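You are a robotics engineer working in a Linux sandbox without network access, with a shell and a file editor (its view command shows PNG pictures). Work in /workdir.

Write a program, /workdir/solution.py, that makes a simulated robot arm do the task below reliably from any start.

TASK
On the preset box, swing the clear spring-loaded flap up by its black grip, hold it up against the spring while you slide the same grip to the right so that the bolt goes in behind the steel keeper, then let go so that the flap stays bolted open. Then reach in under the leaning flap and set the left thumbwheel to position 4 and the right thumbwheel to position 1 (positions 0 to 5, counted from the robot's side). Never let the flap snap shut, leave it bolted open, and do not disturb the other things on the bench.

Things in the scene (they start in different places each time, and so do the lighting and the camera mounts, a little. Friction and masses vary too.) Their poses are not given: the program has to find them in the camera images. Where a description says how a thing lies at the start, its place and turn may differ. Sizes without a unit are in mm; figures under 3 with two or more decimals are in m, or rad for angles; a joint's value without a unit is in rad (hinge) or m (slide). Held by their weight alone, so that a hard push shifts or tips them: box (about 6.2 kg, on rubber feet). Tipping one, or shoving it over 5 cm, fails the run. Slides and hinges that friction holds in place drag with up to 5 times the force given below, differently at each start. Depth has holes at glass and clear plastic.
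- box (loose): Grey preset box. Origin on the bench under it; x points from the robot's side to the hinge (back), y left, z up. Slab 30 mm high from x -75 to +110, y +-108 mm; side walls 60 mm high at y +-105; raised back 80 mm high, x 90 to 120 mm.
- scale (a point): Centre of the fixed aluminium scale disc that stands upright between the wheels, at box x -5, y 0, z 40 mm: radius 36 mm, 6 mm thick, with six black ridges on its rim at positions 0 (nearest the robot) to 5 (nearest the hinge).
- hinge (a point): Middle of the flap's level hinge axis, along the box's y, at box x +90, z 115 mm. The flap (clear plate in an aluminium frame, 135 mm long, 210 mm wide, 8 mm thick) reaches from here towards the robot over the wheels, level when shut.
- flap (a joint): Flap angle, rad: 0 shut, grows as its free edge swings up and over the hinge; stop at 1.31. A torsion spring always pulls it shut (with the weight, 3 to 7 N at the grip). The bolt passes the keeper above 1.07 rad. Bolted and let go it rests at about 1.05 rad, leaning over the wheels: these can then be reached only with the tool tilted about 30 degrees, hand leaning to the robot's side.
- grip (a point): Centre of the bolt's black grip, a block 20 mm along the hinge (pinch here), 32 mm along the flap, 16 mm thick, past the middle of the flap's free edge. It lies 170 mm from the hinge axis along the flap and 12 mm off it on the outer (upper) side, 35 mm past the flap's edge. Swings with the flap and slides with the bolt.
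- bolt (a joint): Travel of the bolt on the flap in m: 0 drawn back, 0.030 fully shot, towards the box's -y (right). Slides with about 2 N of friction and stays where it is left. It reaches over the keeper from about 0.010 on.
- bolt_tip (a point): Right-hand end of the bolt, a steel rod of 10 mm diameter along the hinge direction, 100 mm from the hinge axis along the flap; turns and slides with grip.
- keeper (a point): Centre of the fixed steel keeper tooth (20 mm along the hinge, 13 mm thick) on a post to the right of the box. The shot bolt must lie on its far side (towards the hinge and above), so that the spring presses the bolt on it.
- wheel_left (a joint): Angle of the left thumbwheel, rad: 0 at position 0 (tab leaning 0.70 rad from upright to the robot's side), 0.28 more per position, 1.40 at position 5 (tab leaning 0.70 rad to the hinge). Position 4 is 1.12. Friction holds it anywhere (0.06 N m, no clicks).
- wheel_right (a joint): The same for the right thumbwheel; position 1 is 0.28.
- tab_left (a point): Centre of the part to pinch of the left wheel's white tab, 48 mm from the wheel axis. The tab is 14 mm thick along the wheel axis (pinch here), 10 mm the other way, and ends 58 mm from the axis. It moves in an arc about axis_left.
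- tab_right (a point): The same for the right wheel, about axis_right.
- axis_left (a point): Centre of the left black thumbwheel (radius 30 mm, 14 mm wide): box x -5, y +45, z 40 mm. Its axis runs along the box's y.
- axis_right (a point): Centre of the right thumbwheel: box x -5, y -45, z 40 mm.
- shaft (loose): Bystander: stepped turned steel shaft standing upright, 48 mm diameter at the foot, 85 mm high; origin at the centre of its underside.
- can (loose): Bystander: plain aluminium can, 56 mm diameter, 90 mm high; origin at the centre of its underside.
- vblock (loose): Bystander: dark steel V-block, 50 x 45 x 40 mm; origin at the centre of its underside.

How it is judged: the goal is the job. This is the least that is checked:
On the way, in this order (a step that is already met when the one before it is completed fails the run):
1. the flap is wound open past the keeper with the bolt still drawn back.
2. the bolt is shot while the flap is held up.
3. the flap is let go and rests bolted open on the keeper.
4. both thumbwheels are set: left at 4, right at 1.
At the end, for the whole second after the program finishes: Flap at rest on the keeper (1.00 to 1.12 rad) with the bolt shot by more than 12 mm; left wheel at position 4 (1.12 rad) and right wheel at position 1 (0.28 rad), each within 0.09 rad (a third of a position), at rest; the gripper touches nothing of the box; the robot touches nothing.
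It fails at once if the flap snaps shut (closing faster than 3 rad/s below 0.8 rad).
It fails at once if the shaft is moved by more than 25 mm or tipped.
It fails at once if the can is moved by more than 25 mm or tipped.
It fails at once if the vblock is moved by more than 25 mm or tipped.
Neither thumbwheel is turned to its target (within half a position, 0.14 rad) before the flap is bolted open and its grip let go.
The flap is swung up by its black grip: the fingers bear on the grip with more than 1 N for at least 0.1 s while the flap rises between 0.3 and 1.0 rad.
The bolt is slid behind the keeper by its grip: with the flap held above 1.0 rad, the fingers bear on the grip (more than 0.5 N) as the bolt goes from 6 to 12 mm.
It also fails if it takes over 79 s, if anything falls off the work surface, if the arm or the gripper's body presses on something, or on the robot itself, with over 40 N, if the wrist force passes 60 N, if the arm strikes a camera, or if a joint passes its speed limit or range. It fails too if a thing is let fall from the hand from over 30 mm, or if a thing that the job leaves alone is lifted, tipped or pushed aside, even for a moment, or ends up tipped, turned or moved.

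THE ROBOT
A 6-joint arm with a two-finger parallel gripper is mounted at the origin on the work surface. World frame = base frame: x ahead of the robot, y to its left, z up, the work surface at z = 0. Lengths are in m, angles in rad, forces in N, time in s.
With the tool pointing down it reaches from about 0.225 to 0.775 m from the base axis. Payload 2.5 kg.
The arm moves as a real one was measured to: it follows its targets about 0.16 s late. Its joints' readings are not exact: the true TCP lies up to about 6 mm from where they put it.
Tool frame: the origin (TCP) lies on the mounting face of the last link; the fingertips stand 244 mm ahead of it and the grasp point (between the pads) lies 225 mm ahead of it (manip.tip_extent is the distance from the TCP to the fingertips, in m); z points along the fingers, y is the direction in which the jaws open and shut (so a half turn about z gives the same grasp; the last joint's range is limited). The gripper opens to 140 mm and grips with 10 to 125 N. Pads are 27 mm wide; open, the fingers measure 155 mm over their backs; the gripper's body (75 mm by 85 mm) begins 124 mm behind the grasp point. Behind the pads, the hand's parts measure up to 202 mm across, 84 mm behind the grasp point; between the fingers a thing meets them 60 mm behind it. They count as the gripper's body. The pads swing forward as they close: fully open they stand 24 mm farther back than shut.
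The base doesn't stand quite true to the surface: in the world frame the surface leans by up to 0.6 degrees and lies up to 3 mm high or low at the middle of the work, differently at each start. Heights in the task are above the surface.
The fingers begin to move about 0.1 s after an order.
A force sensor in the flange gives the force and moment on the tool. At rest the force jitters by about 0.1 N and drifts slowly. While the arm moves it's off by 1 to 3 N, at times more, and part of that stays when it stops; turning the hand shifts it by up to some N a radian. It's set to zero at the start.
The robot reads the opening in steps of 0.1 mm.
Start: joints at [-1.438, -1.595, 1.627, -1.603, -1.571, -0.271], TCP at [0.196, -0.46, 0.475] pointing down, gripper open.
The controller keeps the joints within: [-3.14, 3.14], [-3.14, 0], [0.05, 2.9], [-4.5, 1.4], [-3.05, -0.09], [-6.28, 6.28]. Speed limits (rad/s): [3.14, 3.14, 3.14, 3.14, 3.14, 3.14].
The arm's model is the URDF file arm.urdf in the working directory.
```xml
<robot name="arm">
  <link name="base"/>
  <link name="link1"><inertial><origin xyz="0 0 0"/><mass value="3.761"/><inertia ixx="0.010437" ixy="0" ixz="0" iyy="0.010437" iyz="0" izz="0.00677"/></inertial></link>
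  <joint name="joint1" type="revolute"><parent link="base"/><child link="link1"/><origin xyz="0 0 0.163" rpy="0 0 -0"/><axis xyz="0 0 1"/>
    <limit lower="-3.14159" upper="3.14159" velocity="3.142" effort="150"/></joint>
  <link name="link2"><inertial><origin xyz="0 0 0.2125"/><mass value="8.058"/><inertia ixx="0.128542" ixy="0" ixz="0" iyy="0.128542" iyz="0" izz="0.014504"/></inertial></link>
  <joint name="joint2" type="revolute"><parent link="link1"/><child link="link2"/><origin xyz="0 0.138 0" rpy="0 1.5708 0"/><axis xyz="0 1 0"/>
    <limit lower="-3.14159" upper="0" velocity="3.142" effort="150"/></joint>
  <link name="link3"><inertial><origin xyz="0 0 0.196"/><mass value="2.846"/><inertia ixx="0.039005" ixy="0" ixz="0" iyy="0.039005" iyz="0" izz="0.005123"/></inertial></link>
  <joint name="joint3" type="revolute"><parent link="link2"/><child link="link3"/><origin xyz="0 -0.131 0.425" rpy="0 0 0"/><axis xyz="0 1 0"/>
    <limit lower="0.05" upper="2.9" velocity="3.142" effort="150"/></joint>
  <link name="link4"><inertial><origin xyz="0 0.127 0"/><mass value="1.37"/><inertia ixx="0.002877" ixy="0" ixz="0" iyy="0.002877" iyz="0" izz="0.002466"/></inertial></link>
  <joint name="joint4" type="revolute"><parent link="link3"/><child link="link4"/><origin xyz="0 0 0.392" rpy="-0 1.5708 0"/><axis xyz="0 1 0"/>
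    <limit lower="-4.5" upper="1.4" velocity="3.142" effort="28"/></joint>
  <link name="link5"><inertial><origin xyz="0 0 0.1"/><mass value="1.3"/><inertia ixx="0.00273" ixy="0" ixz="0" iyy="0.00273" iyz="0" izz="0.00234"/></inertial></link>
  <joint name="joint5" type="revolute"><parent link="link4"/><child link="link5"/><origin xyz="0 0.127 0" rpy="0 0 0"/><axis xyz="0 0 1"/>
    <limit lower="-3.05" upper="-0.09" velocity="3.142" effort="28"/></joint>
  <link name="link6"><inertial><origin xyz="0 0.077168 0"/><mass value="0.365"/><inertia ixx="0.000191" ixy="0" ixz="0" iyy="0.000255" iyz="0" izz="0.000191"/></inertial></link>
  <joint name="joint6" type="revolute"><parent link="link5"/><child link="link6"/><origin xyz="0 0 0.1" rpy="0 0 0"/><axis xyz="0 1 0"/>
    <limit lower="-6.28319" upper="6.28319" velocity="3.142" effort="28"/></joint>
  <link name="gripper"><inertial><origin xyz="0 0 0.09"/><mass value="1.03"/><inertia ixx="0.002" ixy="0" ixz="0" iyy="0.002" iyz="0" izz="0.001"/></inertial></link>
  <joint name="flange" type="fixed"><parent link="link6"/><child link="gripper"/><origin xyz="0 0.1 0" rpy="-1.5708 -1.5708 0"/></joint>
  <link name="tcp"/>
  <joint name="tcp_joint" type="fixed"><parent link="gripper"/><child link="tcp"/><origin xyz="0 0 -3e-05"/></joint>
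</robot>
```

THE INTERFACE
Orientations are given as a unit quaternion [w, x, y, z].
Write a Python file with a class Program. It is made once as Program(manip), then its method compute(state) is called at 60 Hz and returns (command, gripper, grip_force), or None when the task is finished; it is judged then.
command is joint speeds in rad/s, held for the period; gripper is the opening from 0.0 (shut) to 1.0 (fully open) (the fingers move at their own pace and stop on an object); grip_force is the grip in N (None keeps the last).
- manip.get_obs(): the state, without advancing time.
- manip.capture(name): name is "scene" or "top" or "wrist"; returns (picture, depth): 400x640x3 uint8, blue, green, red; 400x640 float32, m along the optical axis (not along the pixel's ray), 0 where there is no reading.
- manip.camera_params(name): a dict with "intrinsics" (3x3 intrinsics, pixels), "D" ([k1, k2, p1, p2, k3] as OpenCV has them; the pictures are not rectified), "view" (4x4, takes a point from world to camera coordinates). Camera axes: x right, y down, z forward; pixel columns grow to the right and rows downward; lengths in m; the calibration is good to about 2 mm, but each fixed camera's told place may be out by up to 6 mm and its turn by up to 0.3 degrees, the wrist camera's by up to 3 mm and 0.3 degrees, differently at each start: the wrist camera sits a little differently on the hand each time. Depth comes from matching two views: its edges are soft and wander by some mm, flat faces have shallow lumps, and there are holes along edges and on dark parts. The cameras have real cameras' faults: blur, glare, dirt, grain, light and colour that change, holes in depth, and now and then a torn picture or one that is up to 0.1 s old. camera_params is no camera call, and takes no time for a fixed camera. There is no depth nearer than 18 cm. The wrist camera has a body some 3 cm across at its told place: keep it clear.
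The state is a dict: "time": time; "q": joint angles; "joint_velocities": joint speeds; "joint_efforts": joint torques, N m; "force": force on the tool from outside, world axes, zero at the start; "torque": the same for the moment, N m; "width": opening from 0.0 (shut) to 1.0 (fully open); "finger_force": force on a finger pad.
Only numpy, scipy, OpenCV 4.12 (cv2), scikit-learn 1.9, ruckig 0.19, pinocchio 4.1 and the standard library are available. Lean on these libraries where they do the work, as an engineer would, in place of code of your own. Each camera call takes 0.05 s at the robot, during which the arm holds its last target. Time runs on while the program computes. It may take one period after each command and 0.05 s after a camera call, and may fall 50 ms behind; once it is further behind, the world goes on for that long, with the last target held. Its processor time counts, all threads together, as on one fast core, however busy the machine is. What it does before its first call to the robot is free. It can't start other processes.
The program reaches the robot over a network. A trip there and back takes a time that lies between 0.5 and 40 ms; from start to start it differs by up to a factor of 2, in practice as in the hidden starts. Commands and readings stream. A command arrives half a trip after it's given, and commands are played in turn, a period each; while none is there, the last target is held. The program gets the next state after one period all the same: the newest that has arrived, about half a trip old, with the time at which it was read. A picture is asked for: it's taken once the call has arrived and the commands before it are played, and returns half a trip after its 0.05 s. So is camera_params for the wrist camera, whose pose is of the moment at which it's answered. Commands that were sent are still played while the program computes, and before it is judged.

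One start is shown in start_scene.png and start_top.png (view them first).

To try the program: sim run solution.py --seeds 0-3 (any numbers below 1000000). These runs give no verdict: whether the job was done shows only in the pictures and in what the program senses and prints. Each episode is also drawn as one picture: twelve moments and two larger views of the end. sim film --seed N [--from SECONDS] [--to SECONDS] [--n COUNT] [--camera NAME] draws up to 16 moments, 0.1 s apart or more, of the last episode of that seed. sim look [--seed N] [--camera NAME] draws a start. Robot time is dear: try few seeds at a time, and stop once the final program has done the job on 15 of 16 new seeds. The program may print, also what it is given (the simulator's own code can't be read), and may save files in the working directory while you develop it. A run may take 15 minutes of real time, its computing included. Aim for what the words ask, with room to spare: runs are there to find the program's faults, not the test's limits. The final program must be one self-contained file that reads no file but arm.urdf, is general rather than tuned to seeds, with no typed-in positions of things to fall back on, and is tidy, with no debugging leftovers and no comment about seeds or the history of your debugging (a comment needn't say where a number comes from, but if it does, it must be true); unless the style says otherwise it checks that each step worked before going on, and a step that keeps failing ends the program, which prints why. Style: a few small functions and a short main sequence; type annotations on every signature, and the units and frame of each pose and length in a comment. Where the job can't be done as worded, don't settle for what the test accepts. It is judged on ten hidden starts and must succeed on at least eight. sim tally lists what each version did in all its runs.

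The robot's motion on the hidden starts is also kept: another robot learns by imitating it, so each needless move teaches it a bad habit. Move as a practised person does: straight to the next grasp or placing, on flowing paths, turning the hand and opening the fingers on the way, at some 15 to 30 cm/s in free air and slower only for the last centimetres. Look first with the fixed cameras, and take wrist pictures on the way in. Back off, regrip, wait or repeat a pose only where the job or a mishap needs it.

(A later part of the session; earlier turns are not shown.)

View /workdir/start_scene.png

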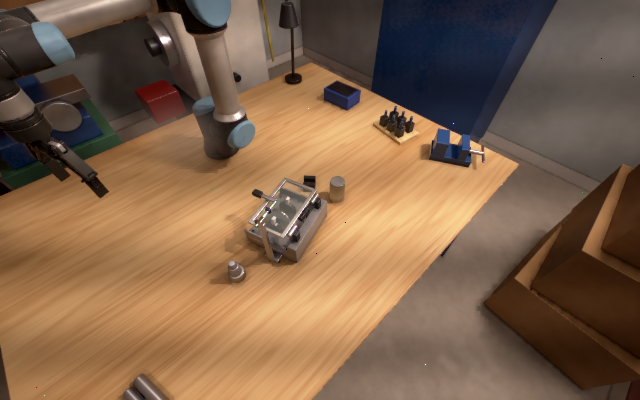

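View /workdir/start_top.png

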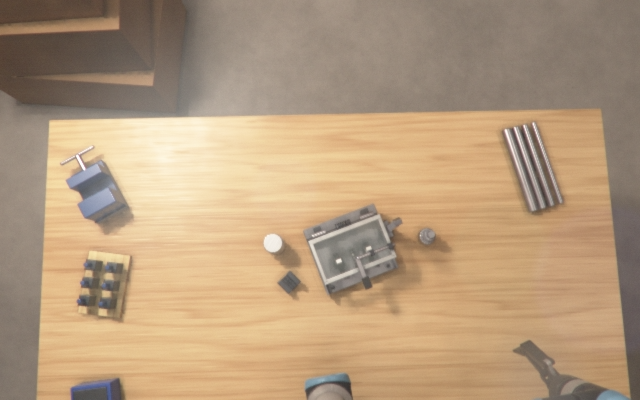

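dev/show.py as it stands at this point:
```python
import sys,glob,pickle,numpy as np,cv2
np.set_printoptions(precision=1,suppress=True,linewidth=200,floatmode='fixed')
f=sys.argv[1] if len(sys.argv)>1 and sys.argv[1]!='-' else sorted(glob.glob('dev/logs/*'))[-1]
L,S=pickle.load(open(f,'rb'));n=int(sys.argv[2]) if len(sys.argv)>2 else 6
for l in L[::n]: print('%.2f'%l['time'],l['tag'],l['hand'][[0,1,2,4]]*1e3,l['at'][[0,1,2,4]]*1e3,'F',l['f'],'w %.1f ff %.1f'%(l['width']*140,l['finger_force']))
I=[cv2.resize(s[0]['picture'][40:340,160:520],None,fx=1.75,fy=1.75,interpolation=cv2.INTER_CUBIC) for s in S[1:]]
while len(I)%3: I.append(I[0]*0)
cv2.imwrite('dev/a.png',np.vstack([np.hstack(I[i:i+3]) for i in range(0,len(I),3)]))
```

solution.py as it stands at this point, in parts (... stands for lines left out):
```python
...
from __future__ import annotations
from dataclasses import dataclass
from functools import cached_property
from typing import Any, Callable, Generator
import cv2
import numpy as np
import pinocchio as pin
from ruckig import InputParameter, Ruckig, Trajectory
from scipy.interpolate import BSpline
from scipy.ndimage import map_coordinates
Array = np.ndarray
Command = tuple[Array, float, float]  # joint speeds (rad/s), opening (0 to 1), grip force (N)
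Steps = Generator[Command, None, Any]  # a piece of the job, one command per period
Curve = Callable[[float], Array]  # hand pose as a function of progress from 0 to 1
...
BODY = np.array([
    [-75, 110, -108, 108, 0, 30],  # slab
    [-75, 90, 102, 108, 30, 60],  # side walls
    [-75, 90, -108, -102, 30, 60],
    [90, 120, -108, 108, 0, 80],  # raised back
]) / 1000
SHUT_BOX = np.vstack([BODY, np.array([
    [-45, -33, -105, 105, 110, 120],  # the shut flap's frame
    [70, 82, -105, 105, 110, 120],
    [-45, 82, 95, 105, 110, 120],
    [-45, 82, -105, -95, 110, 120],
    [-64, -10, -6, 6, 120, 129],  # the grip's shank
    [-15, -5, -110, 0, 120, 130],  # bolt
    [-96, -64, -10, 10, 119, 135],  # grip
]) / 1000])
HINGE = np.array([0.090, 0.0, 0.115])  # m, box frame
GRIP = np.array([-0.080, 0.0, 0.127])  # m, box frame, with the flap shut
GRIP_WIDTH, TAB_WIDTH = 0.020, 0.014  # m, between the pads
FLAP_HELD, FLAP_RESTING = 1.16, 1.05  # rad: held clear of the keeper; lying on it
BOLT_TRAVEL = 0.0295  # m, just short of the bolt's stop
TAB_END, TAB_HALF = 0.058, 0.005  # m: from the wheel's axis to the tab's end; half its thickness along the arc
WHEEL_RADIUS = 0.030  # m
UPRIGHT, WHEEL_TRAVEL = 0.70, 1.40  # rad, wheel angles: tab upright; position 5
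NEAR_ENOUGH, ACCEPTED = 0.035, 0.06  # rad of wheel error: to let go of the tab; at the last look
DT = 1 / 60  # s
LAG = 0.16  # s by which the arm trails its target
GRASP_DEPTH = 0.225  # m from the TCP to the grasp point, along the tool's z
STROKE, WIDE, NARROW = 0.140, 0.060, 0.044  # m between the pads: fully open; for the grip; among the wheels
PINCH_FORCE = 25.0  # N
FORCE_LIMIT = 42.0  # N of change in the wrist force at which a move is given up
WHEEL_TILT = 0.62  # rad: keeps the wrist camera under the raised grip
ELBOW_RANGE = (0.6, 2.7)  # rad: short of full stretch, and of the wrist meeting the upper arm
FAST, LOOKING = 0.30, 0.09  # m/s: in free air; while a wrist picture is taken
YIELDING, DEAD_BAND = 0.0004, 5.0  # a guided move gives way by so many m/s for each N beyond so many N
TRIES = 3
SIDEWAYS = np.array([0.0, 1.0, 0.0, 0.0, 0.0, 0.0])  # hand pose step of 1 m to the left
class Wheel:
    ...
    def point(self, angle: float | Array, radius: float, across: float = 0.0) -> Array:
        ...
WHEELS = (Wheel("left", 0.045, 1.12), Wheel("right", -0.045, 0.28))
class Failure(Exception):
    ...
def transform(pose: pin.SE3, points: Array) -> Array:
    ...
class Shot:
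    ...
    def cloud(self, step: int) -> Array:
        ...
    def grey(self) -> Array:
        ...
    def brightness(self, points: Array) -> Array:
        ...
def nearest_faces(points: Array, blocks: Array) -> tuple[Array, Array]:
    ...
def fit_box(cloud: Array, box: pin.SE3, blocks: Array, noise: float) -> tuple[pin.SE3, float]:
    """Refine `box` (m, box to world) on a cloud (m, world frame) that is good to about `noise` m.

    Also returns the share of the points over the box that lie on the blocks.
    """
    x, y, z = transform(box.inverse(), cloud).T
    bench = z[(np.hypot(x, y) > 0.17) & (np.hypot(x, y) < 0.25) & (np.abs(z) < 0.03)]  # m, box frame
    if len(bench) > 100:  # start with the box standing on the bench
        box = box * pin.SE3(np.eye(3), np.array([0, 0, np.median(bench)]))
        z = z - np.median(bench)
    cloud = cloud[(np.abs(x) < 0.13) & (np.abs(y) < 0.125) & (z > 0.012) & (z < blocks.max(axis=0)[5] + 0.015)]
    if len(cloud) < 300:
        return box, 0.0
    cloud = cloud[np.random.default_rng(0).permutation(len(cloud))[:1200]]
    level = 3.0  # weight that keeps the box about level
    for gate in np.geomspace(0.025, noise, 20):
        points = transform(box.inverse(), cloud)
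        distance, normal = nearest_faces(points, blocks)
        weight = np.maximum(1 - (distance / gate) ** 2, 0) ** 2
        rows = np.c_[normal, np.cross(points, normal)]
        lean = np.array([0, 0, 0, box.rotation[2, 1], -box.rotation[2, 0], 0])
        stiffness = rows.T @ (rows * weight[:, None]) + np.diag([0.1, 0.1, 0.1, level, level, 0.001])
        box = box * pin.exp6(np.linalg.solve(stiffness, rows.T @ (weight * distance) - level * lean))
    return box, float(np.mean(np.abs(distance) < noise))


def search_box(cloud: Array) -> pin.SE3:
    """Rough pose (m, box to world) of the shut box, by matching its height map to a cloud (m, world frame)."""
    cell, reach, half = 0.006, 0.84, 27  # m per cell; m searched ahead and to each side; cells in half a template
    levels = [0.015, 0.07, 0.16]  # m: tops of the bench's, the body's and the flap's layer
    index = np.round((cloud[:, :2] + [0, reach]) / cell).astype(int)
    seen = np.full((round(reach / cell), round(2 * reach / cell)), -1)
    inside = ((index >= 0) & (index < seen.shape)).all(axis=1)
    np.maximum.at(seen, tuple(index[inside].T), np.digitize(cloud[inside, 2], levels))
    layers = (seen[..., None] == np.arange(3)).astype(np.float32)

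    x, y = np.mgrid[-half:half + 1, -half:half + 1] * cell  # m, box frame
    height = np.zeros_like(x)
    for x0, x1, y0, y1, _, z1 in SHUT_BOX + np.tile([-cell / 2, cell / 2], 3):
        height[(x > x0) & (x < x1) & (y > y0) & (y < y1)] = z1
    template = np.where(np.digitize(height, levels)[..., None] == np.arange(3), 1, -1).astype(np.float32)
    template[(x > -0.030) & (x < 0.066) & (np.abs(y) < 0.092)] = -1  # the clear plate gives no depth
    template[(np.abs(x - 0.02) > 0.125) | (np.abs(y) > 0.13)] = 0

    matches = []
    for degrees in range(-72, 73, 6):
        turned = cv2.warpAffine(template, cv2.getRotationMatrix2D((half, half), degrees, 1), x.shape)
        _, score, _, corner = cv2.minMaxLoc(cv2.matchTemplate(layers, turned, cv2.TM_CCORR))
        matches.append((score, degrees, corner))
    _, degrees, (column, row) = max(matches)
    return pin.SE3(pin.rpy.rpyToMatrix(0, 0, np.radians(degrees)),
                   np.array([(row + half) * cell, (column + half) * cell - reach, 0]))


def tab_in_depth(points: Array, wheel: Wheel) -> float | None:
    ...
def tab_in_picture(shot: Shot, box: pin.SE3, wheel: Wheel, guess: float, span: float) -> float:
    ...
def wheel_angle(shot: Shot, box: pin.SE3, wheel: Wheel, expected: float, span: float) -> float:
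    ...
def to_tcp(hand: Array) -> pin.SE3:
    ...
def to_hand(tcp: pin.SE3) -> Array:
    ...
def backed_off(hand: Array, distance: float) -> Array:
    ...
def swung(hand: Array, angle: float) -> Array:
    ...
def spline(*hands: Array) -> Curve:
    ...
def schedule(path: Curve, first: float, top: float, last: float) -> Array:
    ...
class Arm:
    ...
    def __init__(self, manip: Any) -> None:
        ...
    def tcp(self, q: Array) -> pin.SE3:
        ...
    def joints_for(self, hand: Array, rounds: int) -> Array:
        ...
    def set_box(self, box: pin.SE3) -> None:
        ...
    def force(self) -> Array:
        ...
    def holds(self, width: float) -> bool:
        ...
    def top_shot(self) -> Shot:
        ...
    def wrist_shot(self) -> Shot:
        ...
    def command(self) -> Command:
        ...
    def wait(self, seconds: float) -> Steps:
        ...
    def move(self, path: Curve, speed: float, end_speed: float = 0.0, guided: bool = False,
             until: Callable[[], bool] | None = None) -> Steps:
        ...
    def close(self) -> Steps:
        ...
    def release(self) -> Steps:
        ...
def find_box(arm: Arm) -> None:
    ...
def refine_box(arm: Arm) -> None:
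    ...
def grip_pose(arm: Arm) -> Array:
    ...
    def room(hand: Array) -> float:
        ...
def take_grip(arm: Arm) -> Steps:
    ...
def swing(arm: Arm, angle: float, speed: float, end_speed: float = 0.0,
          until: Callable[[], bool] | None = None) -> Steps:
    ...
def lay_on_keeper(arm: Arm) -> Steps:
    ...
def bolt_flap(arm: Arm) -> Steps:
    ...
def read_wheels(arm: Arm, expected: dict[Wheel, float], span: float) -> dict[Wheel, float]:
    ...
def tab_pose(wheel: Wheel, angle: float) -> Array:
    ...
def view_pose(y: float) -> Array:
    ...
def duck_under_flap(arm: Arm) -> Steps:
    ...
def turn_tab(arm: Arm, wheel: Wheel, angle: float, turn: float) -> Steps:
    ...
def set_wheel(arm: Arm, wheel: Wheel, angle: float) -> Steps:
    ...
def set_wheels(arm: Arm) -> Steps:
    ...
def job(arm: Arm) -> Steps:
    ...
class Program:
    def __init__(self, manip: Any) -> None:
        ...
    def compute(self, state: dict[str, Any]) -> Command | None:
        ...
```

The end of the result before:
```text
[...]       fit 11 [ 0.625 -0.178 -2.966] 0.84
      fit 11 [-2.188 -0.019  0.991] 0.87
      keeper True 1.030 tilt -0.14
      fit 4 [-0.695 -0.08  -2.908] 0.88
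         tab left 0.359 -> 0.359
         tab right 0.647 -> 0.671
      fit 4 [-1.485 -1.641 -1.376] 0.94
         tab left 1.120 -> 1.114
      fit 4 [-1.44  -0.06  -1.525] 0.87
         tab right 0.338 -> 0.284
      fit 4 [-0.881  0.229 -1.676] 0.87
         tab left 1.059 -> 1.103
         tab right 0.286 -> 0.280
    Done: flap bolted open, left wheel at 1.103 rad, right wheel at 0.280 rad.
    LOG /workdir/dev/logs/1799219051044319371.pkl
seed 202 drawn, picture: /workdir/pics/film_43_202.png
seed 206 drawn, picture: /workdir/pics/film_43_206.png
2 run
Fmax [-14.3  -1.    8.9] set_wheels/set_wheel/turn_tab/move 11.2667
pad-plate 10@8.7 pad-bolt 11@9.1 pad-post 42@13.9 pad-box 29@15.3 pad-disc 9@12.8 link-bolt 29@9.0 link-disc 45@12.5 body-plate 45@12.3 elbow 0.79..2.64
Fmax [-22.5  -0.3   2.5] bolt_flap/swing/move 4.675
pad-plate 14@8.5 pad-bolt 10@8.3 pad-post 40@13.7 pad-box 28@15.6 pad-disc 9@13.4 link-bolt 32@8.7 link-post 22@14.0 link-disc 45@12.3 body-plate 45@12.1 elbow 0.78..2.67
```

```bash
cd /workdir; python - <<'E'
s=open('solution.py').read()
def rep(a,b):
    global s
    assert s.count(a)==1,a
    s=s.replace(a,b)
rep("(np.abs(z) < 0.03)]","(np.abs(z) < 0.045)]")
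rep("""    np.maximum.at(seen, tuple(index[inside].T), np.digitize(cloud[inside, 2], levels))
""","""    z = cloud[inside, 2]  # m, world frame
    np.maximum.at(seen, tuple(index[inside].T), np.digitize(z - np.median(z[np.abs(z) < 0.045]), levels))
""")
rep("# m: tops of the bench's, the body's and the flap's layer","# m over the bench: tops of the bench's, the body's and the flap's layer")
open('solution.py','w').write(s)
E
cat > dev/top2.py <<'E'
import sys;sys.path.insert(0,'.')
import glob,pickle
from solution import *
for f in sorted(glob.glob('dev/logs/*'))[1:]:
    S=pickle.load(open(f,'rb'))[1];d=S[0][0];c=Shot(d['picture'],d['depth'],d['intrinsics'],pin.SE3(d['camera'])).cloud(1);B=pin.SE3(S[1][2]);o=''
    for dz in(-.02,0,.02):
        C=c+[0,0,dz];b,s=fit_box(C,search_box(C),SHUT_BOX,.008);e=B.actInv(b);o+='%s %.3f %.2f | '%(((e.translation-[0,0,dz])*1e3).round(0),pin.log3(e.rotation)[2],s)
    print(o)
E
python dev/top2.py; awk 'length>120' solution.py; sim run solution.py --seeds 300-307
```

```text
[ 2. -1.  1.] 0.014 0.70 | [ 1. -1.  1.] 0.015 0.69 | [1. 1. 1.] 0.011 0.70 | 
[-0. -3.  1.] -0.010 0.66 | [-0.  1.  1.] 0.009 0.65 | [0. 0. 0.] 0.010 0.66 | 
[1. 0. 0.] -0.005 0.76 | [ 0. -0. -0.] -0.002 0.77 | [ 1. -1. -1.] 0.009 0.76 | 
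[-0.  2.  1.] -0.001 0.70 | [-1.  1.  1.] 0.017 0.69 | [-0.  3.  0.] 0.006 0.68 | 
[1. 0. 0.] -0.005 0.76 | [ 0. -0. -0.] -0.002 0.77 | [ 1. -1. -1.] 0.009 0.76 | 
[-0.  0. -0.] 0.006 0.69 | [-0.  0. -0.] 0.006 0.69 | [-1.  1. -0.] 0.022 0.69 | 
[-2. -1.  0.] 0.002 0.73 | [-1. -1.  0.] 0.004 0.72 | [-2. -1. -0.] 0.000 0.73 | 
[0. 8. 1.] 0.013 0.71 | [-0.  9.  0.] 0.021 0.71 | [1. 6. 1.] 0.009 0.71 | 
[-1. -1. -0.] 0.004 0.73 | [-1. -1. -1.] 0.003 0.73 | [-1. -1. -1.] 0.004 0.73 | 
[ 2.  4. -0.] 0.027 0.70 | [ 2.  3. -0.] 0.020 0.71 | [ 2.  3. -0.] 0.025 0.71 | 
[  1. -11.  -1.] -0.034 0.71 | [ 1. -4. -1.] -0.009 0.71 | [ 1. -2. -1.] -0.020 0.72 | 
[-2. -0. -1.] 0.003 0.73 | [-2. -0. -1.] 0.002 0.73 | [-2. -0. -2.] 0.003 0.73 | 
[ 2. -3.  0.] -0.009 0.77 | [ 3. -3. -1.] -0.007 0.76 | [ 2. -3. -0.] -0.006 0.76 | 
[-1.  5. -0.] 0.018 0.71 | [-1.  5. -0.] 0.018 0.71 | [-1.  4.  0.] 0.021 0.71 | 
[-0.  1. -0.] -0.003 0.71 | [-0.  1. -0.] -0.003 0.71 | [ 0.  0. -0.] -0.000 0.71 | 
[0. 0. 0.] 0.006 0.77 | [ 1.  1. -1.] 0.008 0.76 | [ 0.  1. -0.] 0.008 0.76 | 
seed 300: ran (17.81 s, 0.18 s of it while the program computed)
  peaks (forces smoothed over 0.04 s; joint_speed as a share of its limit): {'wrist_N': 16.53, 'joint_speed': 0.55}
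  printed:
    Done: flap bolted open, left wheel at 1.137 rad, right wheel at 0.281 rad.
seed 301: ran (17.47 s, 0.18 s of it while the program computed)
  peaks (forces smoothed over 0.04 s; joint_speed as a share of its limit): {'wrist_N': 13.47, 'joint_speed': 0.44}
  printed:
    Done: flap bolted open, left wheel at 1.115 rad, right wheel at 0.261 rad.
seed 302: ran (17.62 s, 0.26 s of it while the program computed)
  peaks (forces smoothed over 0.04 s; joint_speed as a share of its limit): {'wrist_N': 17.93, 'joint_speed': 0.5}
  printed:
    Done: flap bolted open, left wheel at 1.130 rad, right wheel at 0.287 rad.
seed 303: ran (17.67 s, 0.12 s of it while the program computed)
  peaks (forces smoothed over 0.04 s; joint_speed as a share of its limit): {'wrist_N': 16.76, 'joint_speed': 0.56}
  printed:
    Done: flap bolted open, left wheel at 1.133 rad, right wheel at 0.274 rad.
seed 304: ran (18.37 s, 0.11 s of it while the program computed)
  peaks (forces smoothed over 0.04 s; joint_speed as a share of its limit): {'wrist_N': 17.2, 'joint_speed': 0.52}
  printed:
    Done: flap bolted open, left wheel at 1.098 rad, right wheel at 0.268 rad.
seed 305: ran (17.55 s, 0.23 s of it while the program computed)
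  peaks (forces smoothed over 0.04 s; joint_speed as a share of its limit): {'wrist_N': 18.6, 'joint_speed': 0.54}
  printed:
    Done: flap bolted open, left wheel at 1.145 rad, right wheel at 0.251 rad.
seed 306: ran (17.87 s, 0.16 s of it while the program computed)
  peaks (forces smoothed over 0.04 s; joint_speed as a share of its limit): {'wrist_N': 21.18, 'joint_speed': 0.44}
  printed:
    Done: flap bolted open, left wheel at 1.126 rad, right wheel at 0.264 rad.
seed 307: ran (18.77 s, 0.12 s of it while the program computed)
  peaks (forces smoothed over 0.04 s; joint_speed as a share of its limit): {'wrist_N': 26.16, 'joint_speed': 0.46}
  printed:
    Done: flap bolted open, left wheel at 1.113 rad, right wheel at 0.256 rad.
seed 300 drawn, picture: /workdir/pics/film_51_300.png
seed 301 drawn, picture: /workdir/pics/film_51_301.png
seed 302 drawn, picture: /workdir/pics/film_51_302.png
seed 303 drawn, picture: /workdir/pics/film_51_303.png
seed 304 drawn, picture: /workdir/pics/film_51_304.png
seed 305 drawn, picture: /workdir/pics/film_51_305.png
seed 306 drawn, picture: /workdir/pics/film_51_306.png
seed 307 drawn, picture: /workdir/pics/film_51_307.png
8 run
```

```bash
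cd /workdir; sim run solution.py --seeds 308-315; python - <<'E'
import cv2,glob,numpy as np
I=[]
for s in range(300,316):
    im=cv2.imread(sorted(glob.glob('pics/film_*_%d.png'%s))[-1])[675:1000,40:560].copy();cv2.putText(im,str(s),(5,40),0,.8,(0,255,255),2);I.append(im)
cv2.imwrite('dev/a.png',np.vstack([np.hstack(I[i:i+4]) for i in range(0,16,4)]))
E
sim film --seed 307 --from 3 --to 17.5 --n 16 --camera wrist; sim tally
```

View /workdir/dev/a.png

```text
seed 308: ran (17.43 s, 0.2 s of it while the program computed)
  peaks (forces smoothed over 0.04 s; joint_speed as a share of its limit): {'wrist_N': 16.49, 'joint_speed': 0.56}
  printed:
    Done: flap bolted open, left wheel at 1.109 rad, right wheel at 0.284 rad.
seed 309: ran (17.94 s, 0.21 s of it while the program computed)
  peaks (forces smoothed over 0.04 s; joint_speed as a share of its limit): {'wrist_N': 13.88, 'joint_speed': 0.46}
  printed:
    Done: flap bolted open, left wheel at 1.132 rad, right wheel at 0.260 rad.
seed 310: ran (19.5 s, 0.18 s of it while the program computed)
  peaks (forces smoothed over 0.04 s; joint_speed as a share of its limit): {'wrist_N': 16.51, 'joint_speed': 0.68}
  printed:
    Done: flap bolted open, left wheel at 1.104 rad, right wheel at 0.257 rad.
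seed 311: ran (17.49 s, 0.17 s of it while the program computed)
  peaks (forces smoothed over 0.04 s; joint_speed as a share of its limit): {'wrist_N': 20.66, 'joint_speed': 0.53}
  printed:
    Done: flap bolted open, left wheel at 1.114 rad, right wheel at 0.268 rad.
seed 312: ran (18.15 s, 0.17 s of it while the program computed)
  peaks (forces smoothed over 0.04 s; joint_speed as a share of its limit): {'wrist_N': 20.85, 'joint_speed': 0.51}
  printed:
    Done: flap bolted open, left wheel at 1.099 rad, right wheel at 0.280 rad.
seed 313: ran (18.2 s, 0.12 s of it while the program computed)
  peaks (forces smoothed over 0.04 s; joint_speed as a share of its limit): {'wrist_N': 14.24, 'joint_speed': 0.55}
  printed:
    Done: flap bolted open, left wheel at 1.115 rad, right wheel at 0.263 rad.
seed 314: ran (18.04 s, 0.12 s of it while the program computed)
  peaks (forces smoothed over 0.04 s; joint_speed as a share of its limit): {'wrist_N': 14.14, 'joint_speed': 0.55}
  printed:
    Done: flap bolted open, left wheel at 1.111 rad, right wheel at 0.278 rad.
seed 315: ran (17.41 s, 0.12 s of it while the program computed)
  peaks (forces smoothed over 0.04 s; joint_speed as a share of its limit): {'wrist_N': 19.37, 'joint_speed': 0.52}
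  printed:
    Done: flap bolted open, left wheel at 1.144 rad, right wheel at 0.268 rad.
seed 308 drawn, picture: /workdir/pics/film_59_308.png
seed 309 drawn, picture: /workdir/pics/film_59_309.png
seed 310 drawn, picture: /workdir/pics/film_59_310.png
seed 311 drawn, picture: /workdir/pics/film_59_311.png
seed 312 drawn, picture: /workdir/pics/film_59_312.png
seed 313 drawn, picture: /workdir/pics/film_59_313.png
seed 314 drawn, picture: /workdir/pics/film_59_314.png
seed 315 drawn, picture: /workdir/pics/film_59_315.png
8 run
picture: /workdir/pics/part_2_307.png
versions 1-2: 7 runs
version 3, dev/explore.py: 1 runs, on seeds 0; peak wrist force 2 N, highest fall 0 mm, largest shift of a thing to be left alone 0 mm
version 4, devrun.py: 1 runs, on seeds 0; peak wrist force 38 N, highest fall 0 mm, largest shift of a thing to be left alone 0 mm
version 5, devrun.py: 1 runs, on seeds 0; peak wrist force 29 N, highest fall 0 mm, largest shift of a thing to be left alone 0 mm
version 6, devrun.py: 3 runs, on seeds 1-3; peak wrist force 31 N, highest fall 0 mm, largest shift of a thing to be left alone 0 mm
version 7, devrun.py: 4 runs, on seeds 2,4-6; peak wrist force 18 N, highest fall 0 mm, largest shift of a thing to be left alone 0 mm
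version 8, solution.py: 10 runs, on seeds 100-109; peak wrist force 60 N, highest fall 0 mm, largest shift of a thing to be left alone 0 mm
version 9, devrun.py: 1 runs, on seeds 105; peak wrist force 60 N, highest fall 0 mm, largest shift of a thing to be left alone 0 mm
version 10, devrun.py: 3 runs, on seeds 102,105,108; peak wrist force 20 N, highest fall 0 mm, largest shift of a thing to be left alone 0 mm
version 11, solution.py: 8 runs, on seeds 200-207; peak wrist force 21 N, highest fall 0 mm, largest shift of a thing to be left alone 0 mm
version 12, devrun.py: 2 runs, on seeds 202,206; peak wrist force 16 N, highest fall 0 mm, largest shift of a thing to be left alone 0 mm
version 13, devrun.py: 2 runs, on seeds 202,206; peak wrist force 22 N, highest fall 0 mm, largest shift of a thing to be left alone 0 mm
version 14, solution.py as it stands: 16 runs, on seeds 300-315; peak wrist force 26 N, highest fall 0 mm, largest shift of a thing to be left alone 0 mm
```

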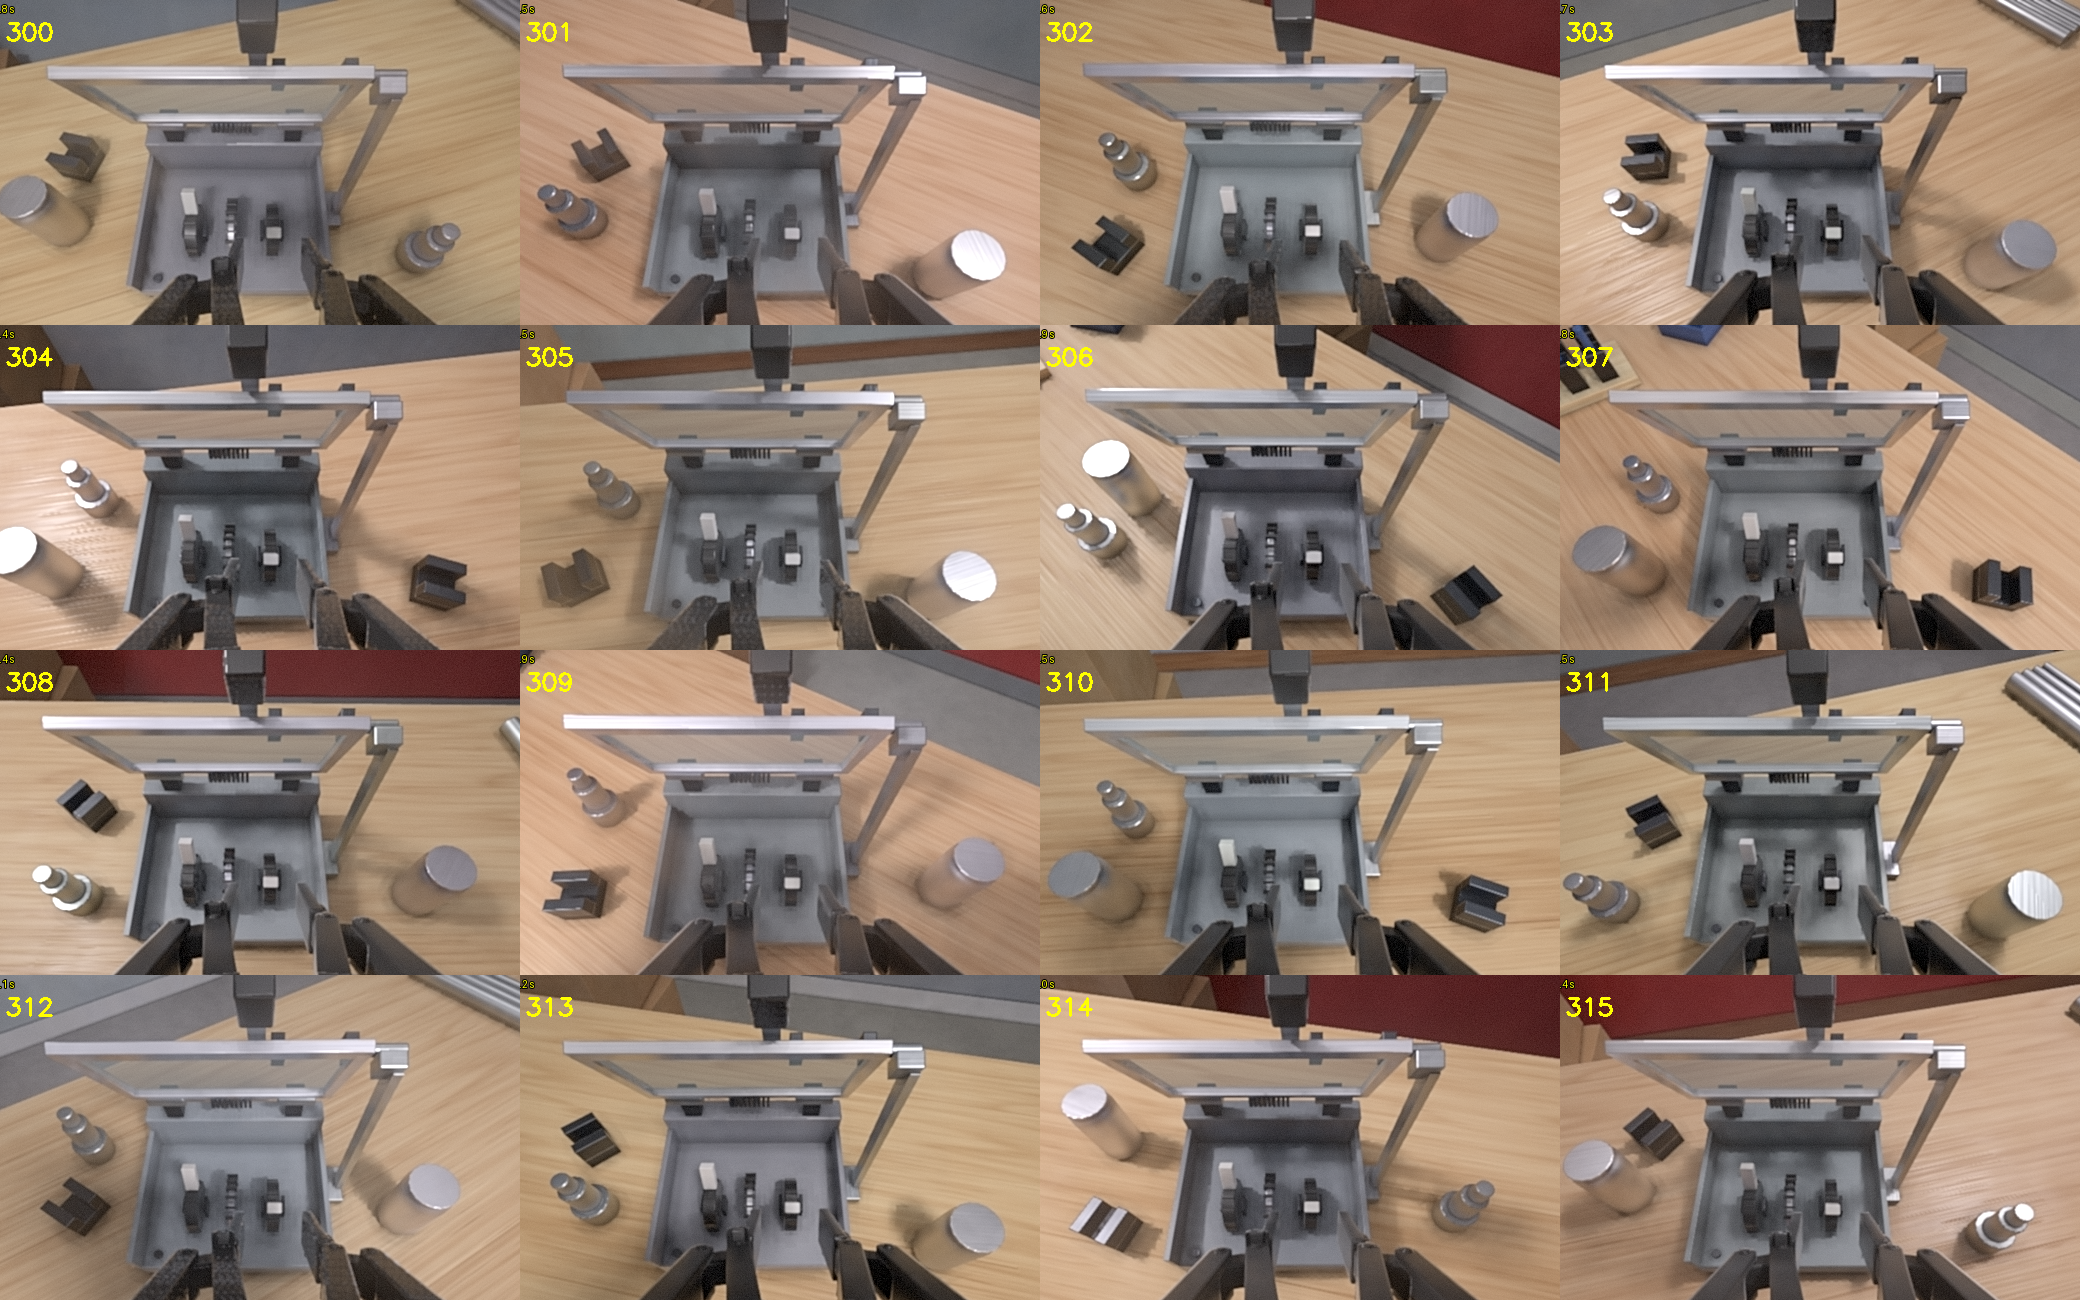

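View /workdir/pics/part_2_307.png

```bash
cd /workdir; rm -f devrun.py; grep -n -i -E "dbg|seed|debug|pickle" solution.py; wc -l solution.py; sed -n '/^# -* the wheels/,$p' solution.py
```

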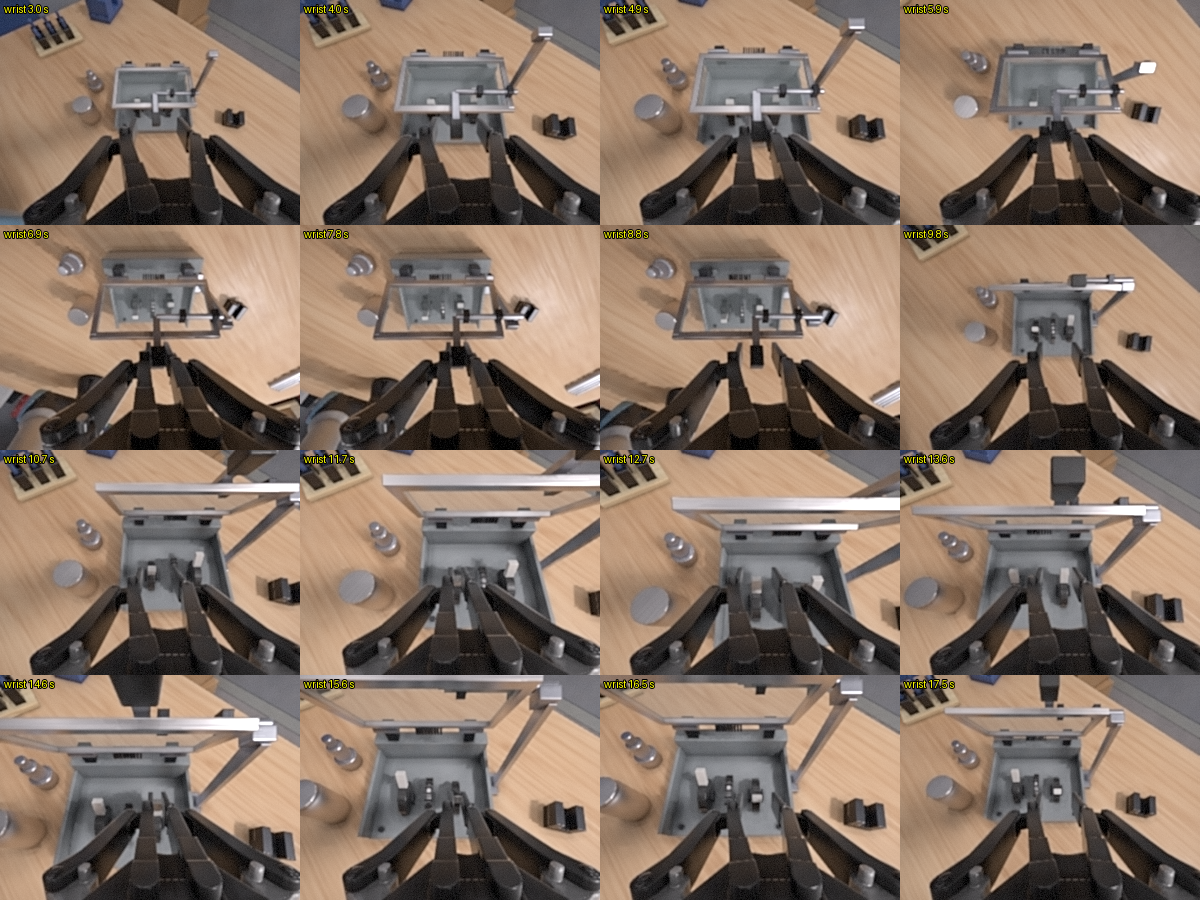

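```text
557 solution.py
# ---------------------------------------------------------------- the wheels

def read_wheels(arm: Arm, expected: dict[Wheel, float], span: float) -> dict[Wheel, float]:
    """Angles (rad) of wheels thought to be within `span` of `expected` (rad), measured against the box's body."""
    for _ in range(TRIES):
        shot = arm.wrist_shot()
        box, share = fit_box(shot.cloud(2), arm.box, BODY, 0.003)
        if share > 0.5:  # the clear plate would hide the inside's depth, so the flap is up
            return {wheel: wheel_angle(shot, box, wheel, angle, span) for wheel, angle in expected.items()}
    raise Failure("the wrist camera does not show the box open")


def tab_pose(wheel: Wheel, angle: float) -> Array:
    """The hand pose that has the fingertips on the tab's end, clear of the wheel's rim."""
    return backed_off(np.r_[wheel.point(angle, 0.052), 0, WHEEL_TILT, 0], 0.010)


def view_pose(y: float) -> Array:
    """A hand pose under the flap, towards `y` (m, box frame), from which the fingers hide neither tab."""
    return np.array([-0.080, np.clip(y, -0.04, 0.03), 0.160, 0, WHEEL_TILT, 0])


def duck_under_flap(arm: Arm) -> Steps:
    """Draw the fingers off the grip and come in under the flap, to where the camera sees both tabs."""
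    view = view_pose(WHEELS[0].y)
    clear = arm.hand + [-0.050, 0, 0.005, 0, 0.4, 0]  # hand pose on the robot's side of the grip
    above = backed_off(view, 0.07) - view[1] / 2 * SIDEWAYS
    yield from arm.move(spline(arm.hand, clear, above, backed_off(view, 0.03), view), FAST, LOOKING)


def turn_tab(arm: Arm, wheel: Wheel, angle: float, turn: float) -> Steps:
    """Carry the pinched tab from `angle` on by `turn` (rad); returns the wheel's angle (rad) as seen then."""
    offset = arm.hand - tab_pose(wheel, angle)  # hand pose step
    yield from arm.move(lambda u: tab_pose(wheel, angle + u * turn) + offset, 0.06, guided=True)
    yield from arm.wait(LAG + 0.05)
    return read_wheels(arm, {wheel: wheel.target}, 0.12)[wheel]


def set_wheel(arm: Arm, wheel: Wheel, angle: float) -> Steps:
    """Go over to the tab that stands at `angle` rad, turn it to its target and let go; returns its angle (rad)."""
    tab = tab_pose(wheel, angle)
    among_wheels = arm.hand[2] < 0.11  # m, box frame: the fingers must first rise over the scale
    lead_out = backed_off(arm.hand, 0.07 if among_wheels else -0.012)
    yield from arm.move(spline(arm.hand, lead_out, backed_off(tab, 0.045), backed_off(tab, 0.025), tab), 0.2)
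    yield from arm.close()
    # The tab pivots in the pads and the fingers flex, so the hand must go further than the wheel (rad).
    turn = 1.12 * (wheel.target - angle) - (0.055 if wheel.target < angle else 0.0)
    for _ in range(TRIES):
        if abs(wheel.target - angle) < NEAR_ENOUGH or not arm.holds(TAB_WIDTH):
            break
        angle = yield from turn_tab(arm, wheel, angle, turn)
        turn = wheel.target - angle
    yield from arm.release()
    led_aside = (arm.hand[1] - wheel.y) * SIDEWAYS[:3]  # m, box frame: the tab has shown where the box really is
    arm.set_box(arm.box * pin.SE3(np.eye(3), led_aside))
    return angle


def set_wheels(arm: Arm) -> Steps:
    """Set both wheels, draw back and look; a wheel that is still off is set again."""
    angles = read_wheels(arm, dict.fromkeys(WHEELS, UPRIGHT), WHEEL_TRAVEL)
    for _ in range(TRIES):
        for wheel in WHEELS:
            if abs(wheel.target - angles[wheel]) > ACCEPTED:
                angles[wheel] = yield from set_wheel(arm, wheel, angles[wheel])
        yield from arm.move(spline(arm.hand, backed_off(arm.hand, 0.04), view_pose(arm.hand[1])), FAST)
        yield from arm.wait(LAG)
        angles = read_wheels(arm, angles, 0.02)
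        seen = ", ".join(f"{wheel.name} wheel at {angle:.3f} rad" for wheel, angle in angles.items())
        if all(abs(wheel.target - angle) <= ACCEPTED for wheel, angle in angles.items()):
            print(f"Done: flap bolted open, {seen}.")
            return
    raise Failure(f"the wheels will not stay set: {seen}")


# ---------------------------------------------------------------- the job

def job(arm: Arm) -> Steps:
    find_box(arm)
    yield from take_grip(arm)
    yield from bolt_flap(arm)
    yield from duck_under_flap(arm)
    yield from set_wheels(arm)


class Program:
    def __init__(self, manip: Any) -> None:
        self.arm = Arm(manip)
        self.steps = job(self.arm)

    def compute(self, state: dict[str, Any]) -> Command | None:
        self.arm.state = state
        try:
            return next(self.steps, None)
        except Failure as failure:
            print(f"Stopped: {failure}.")
            return None
```

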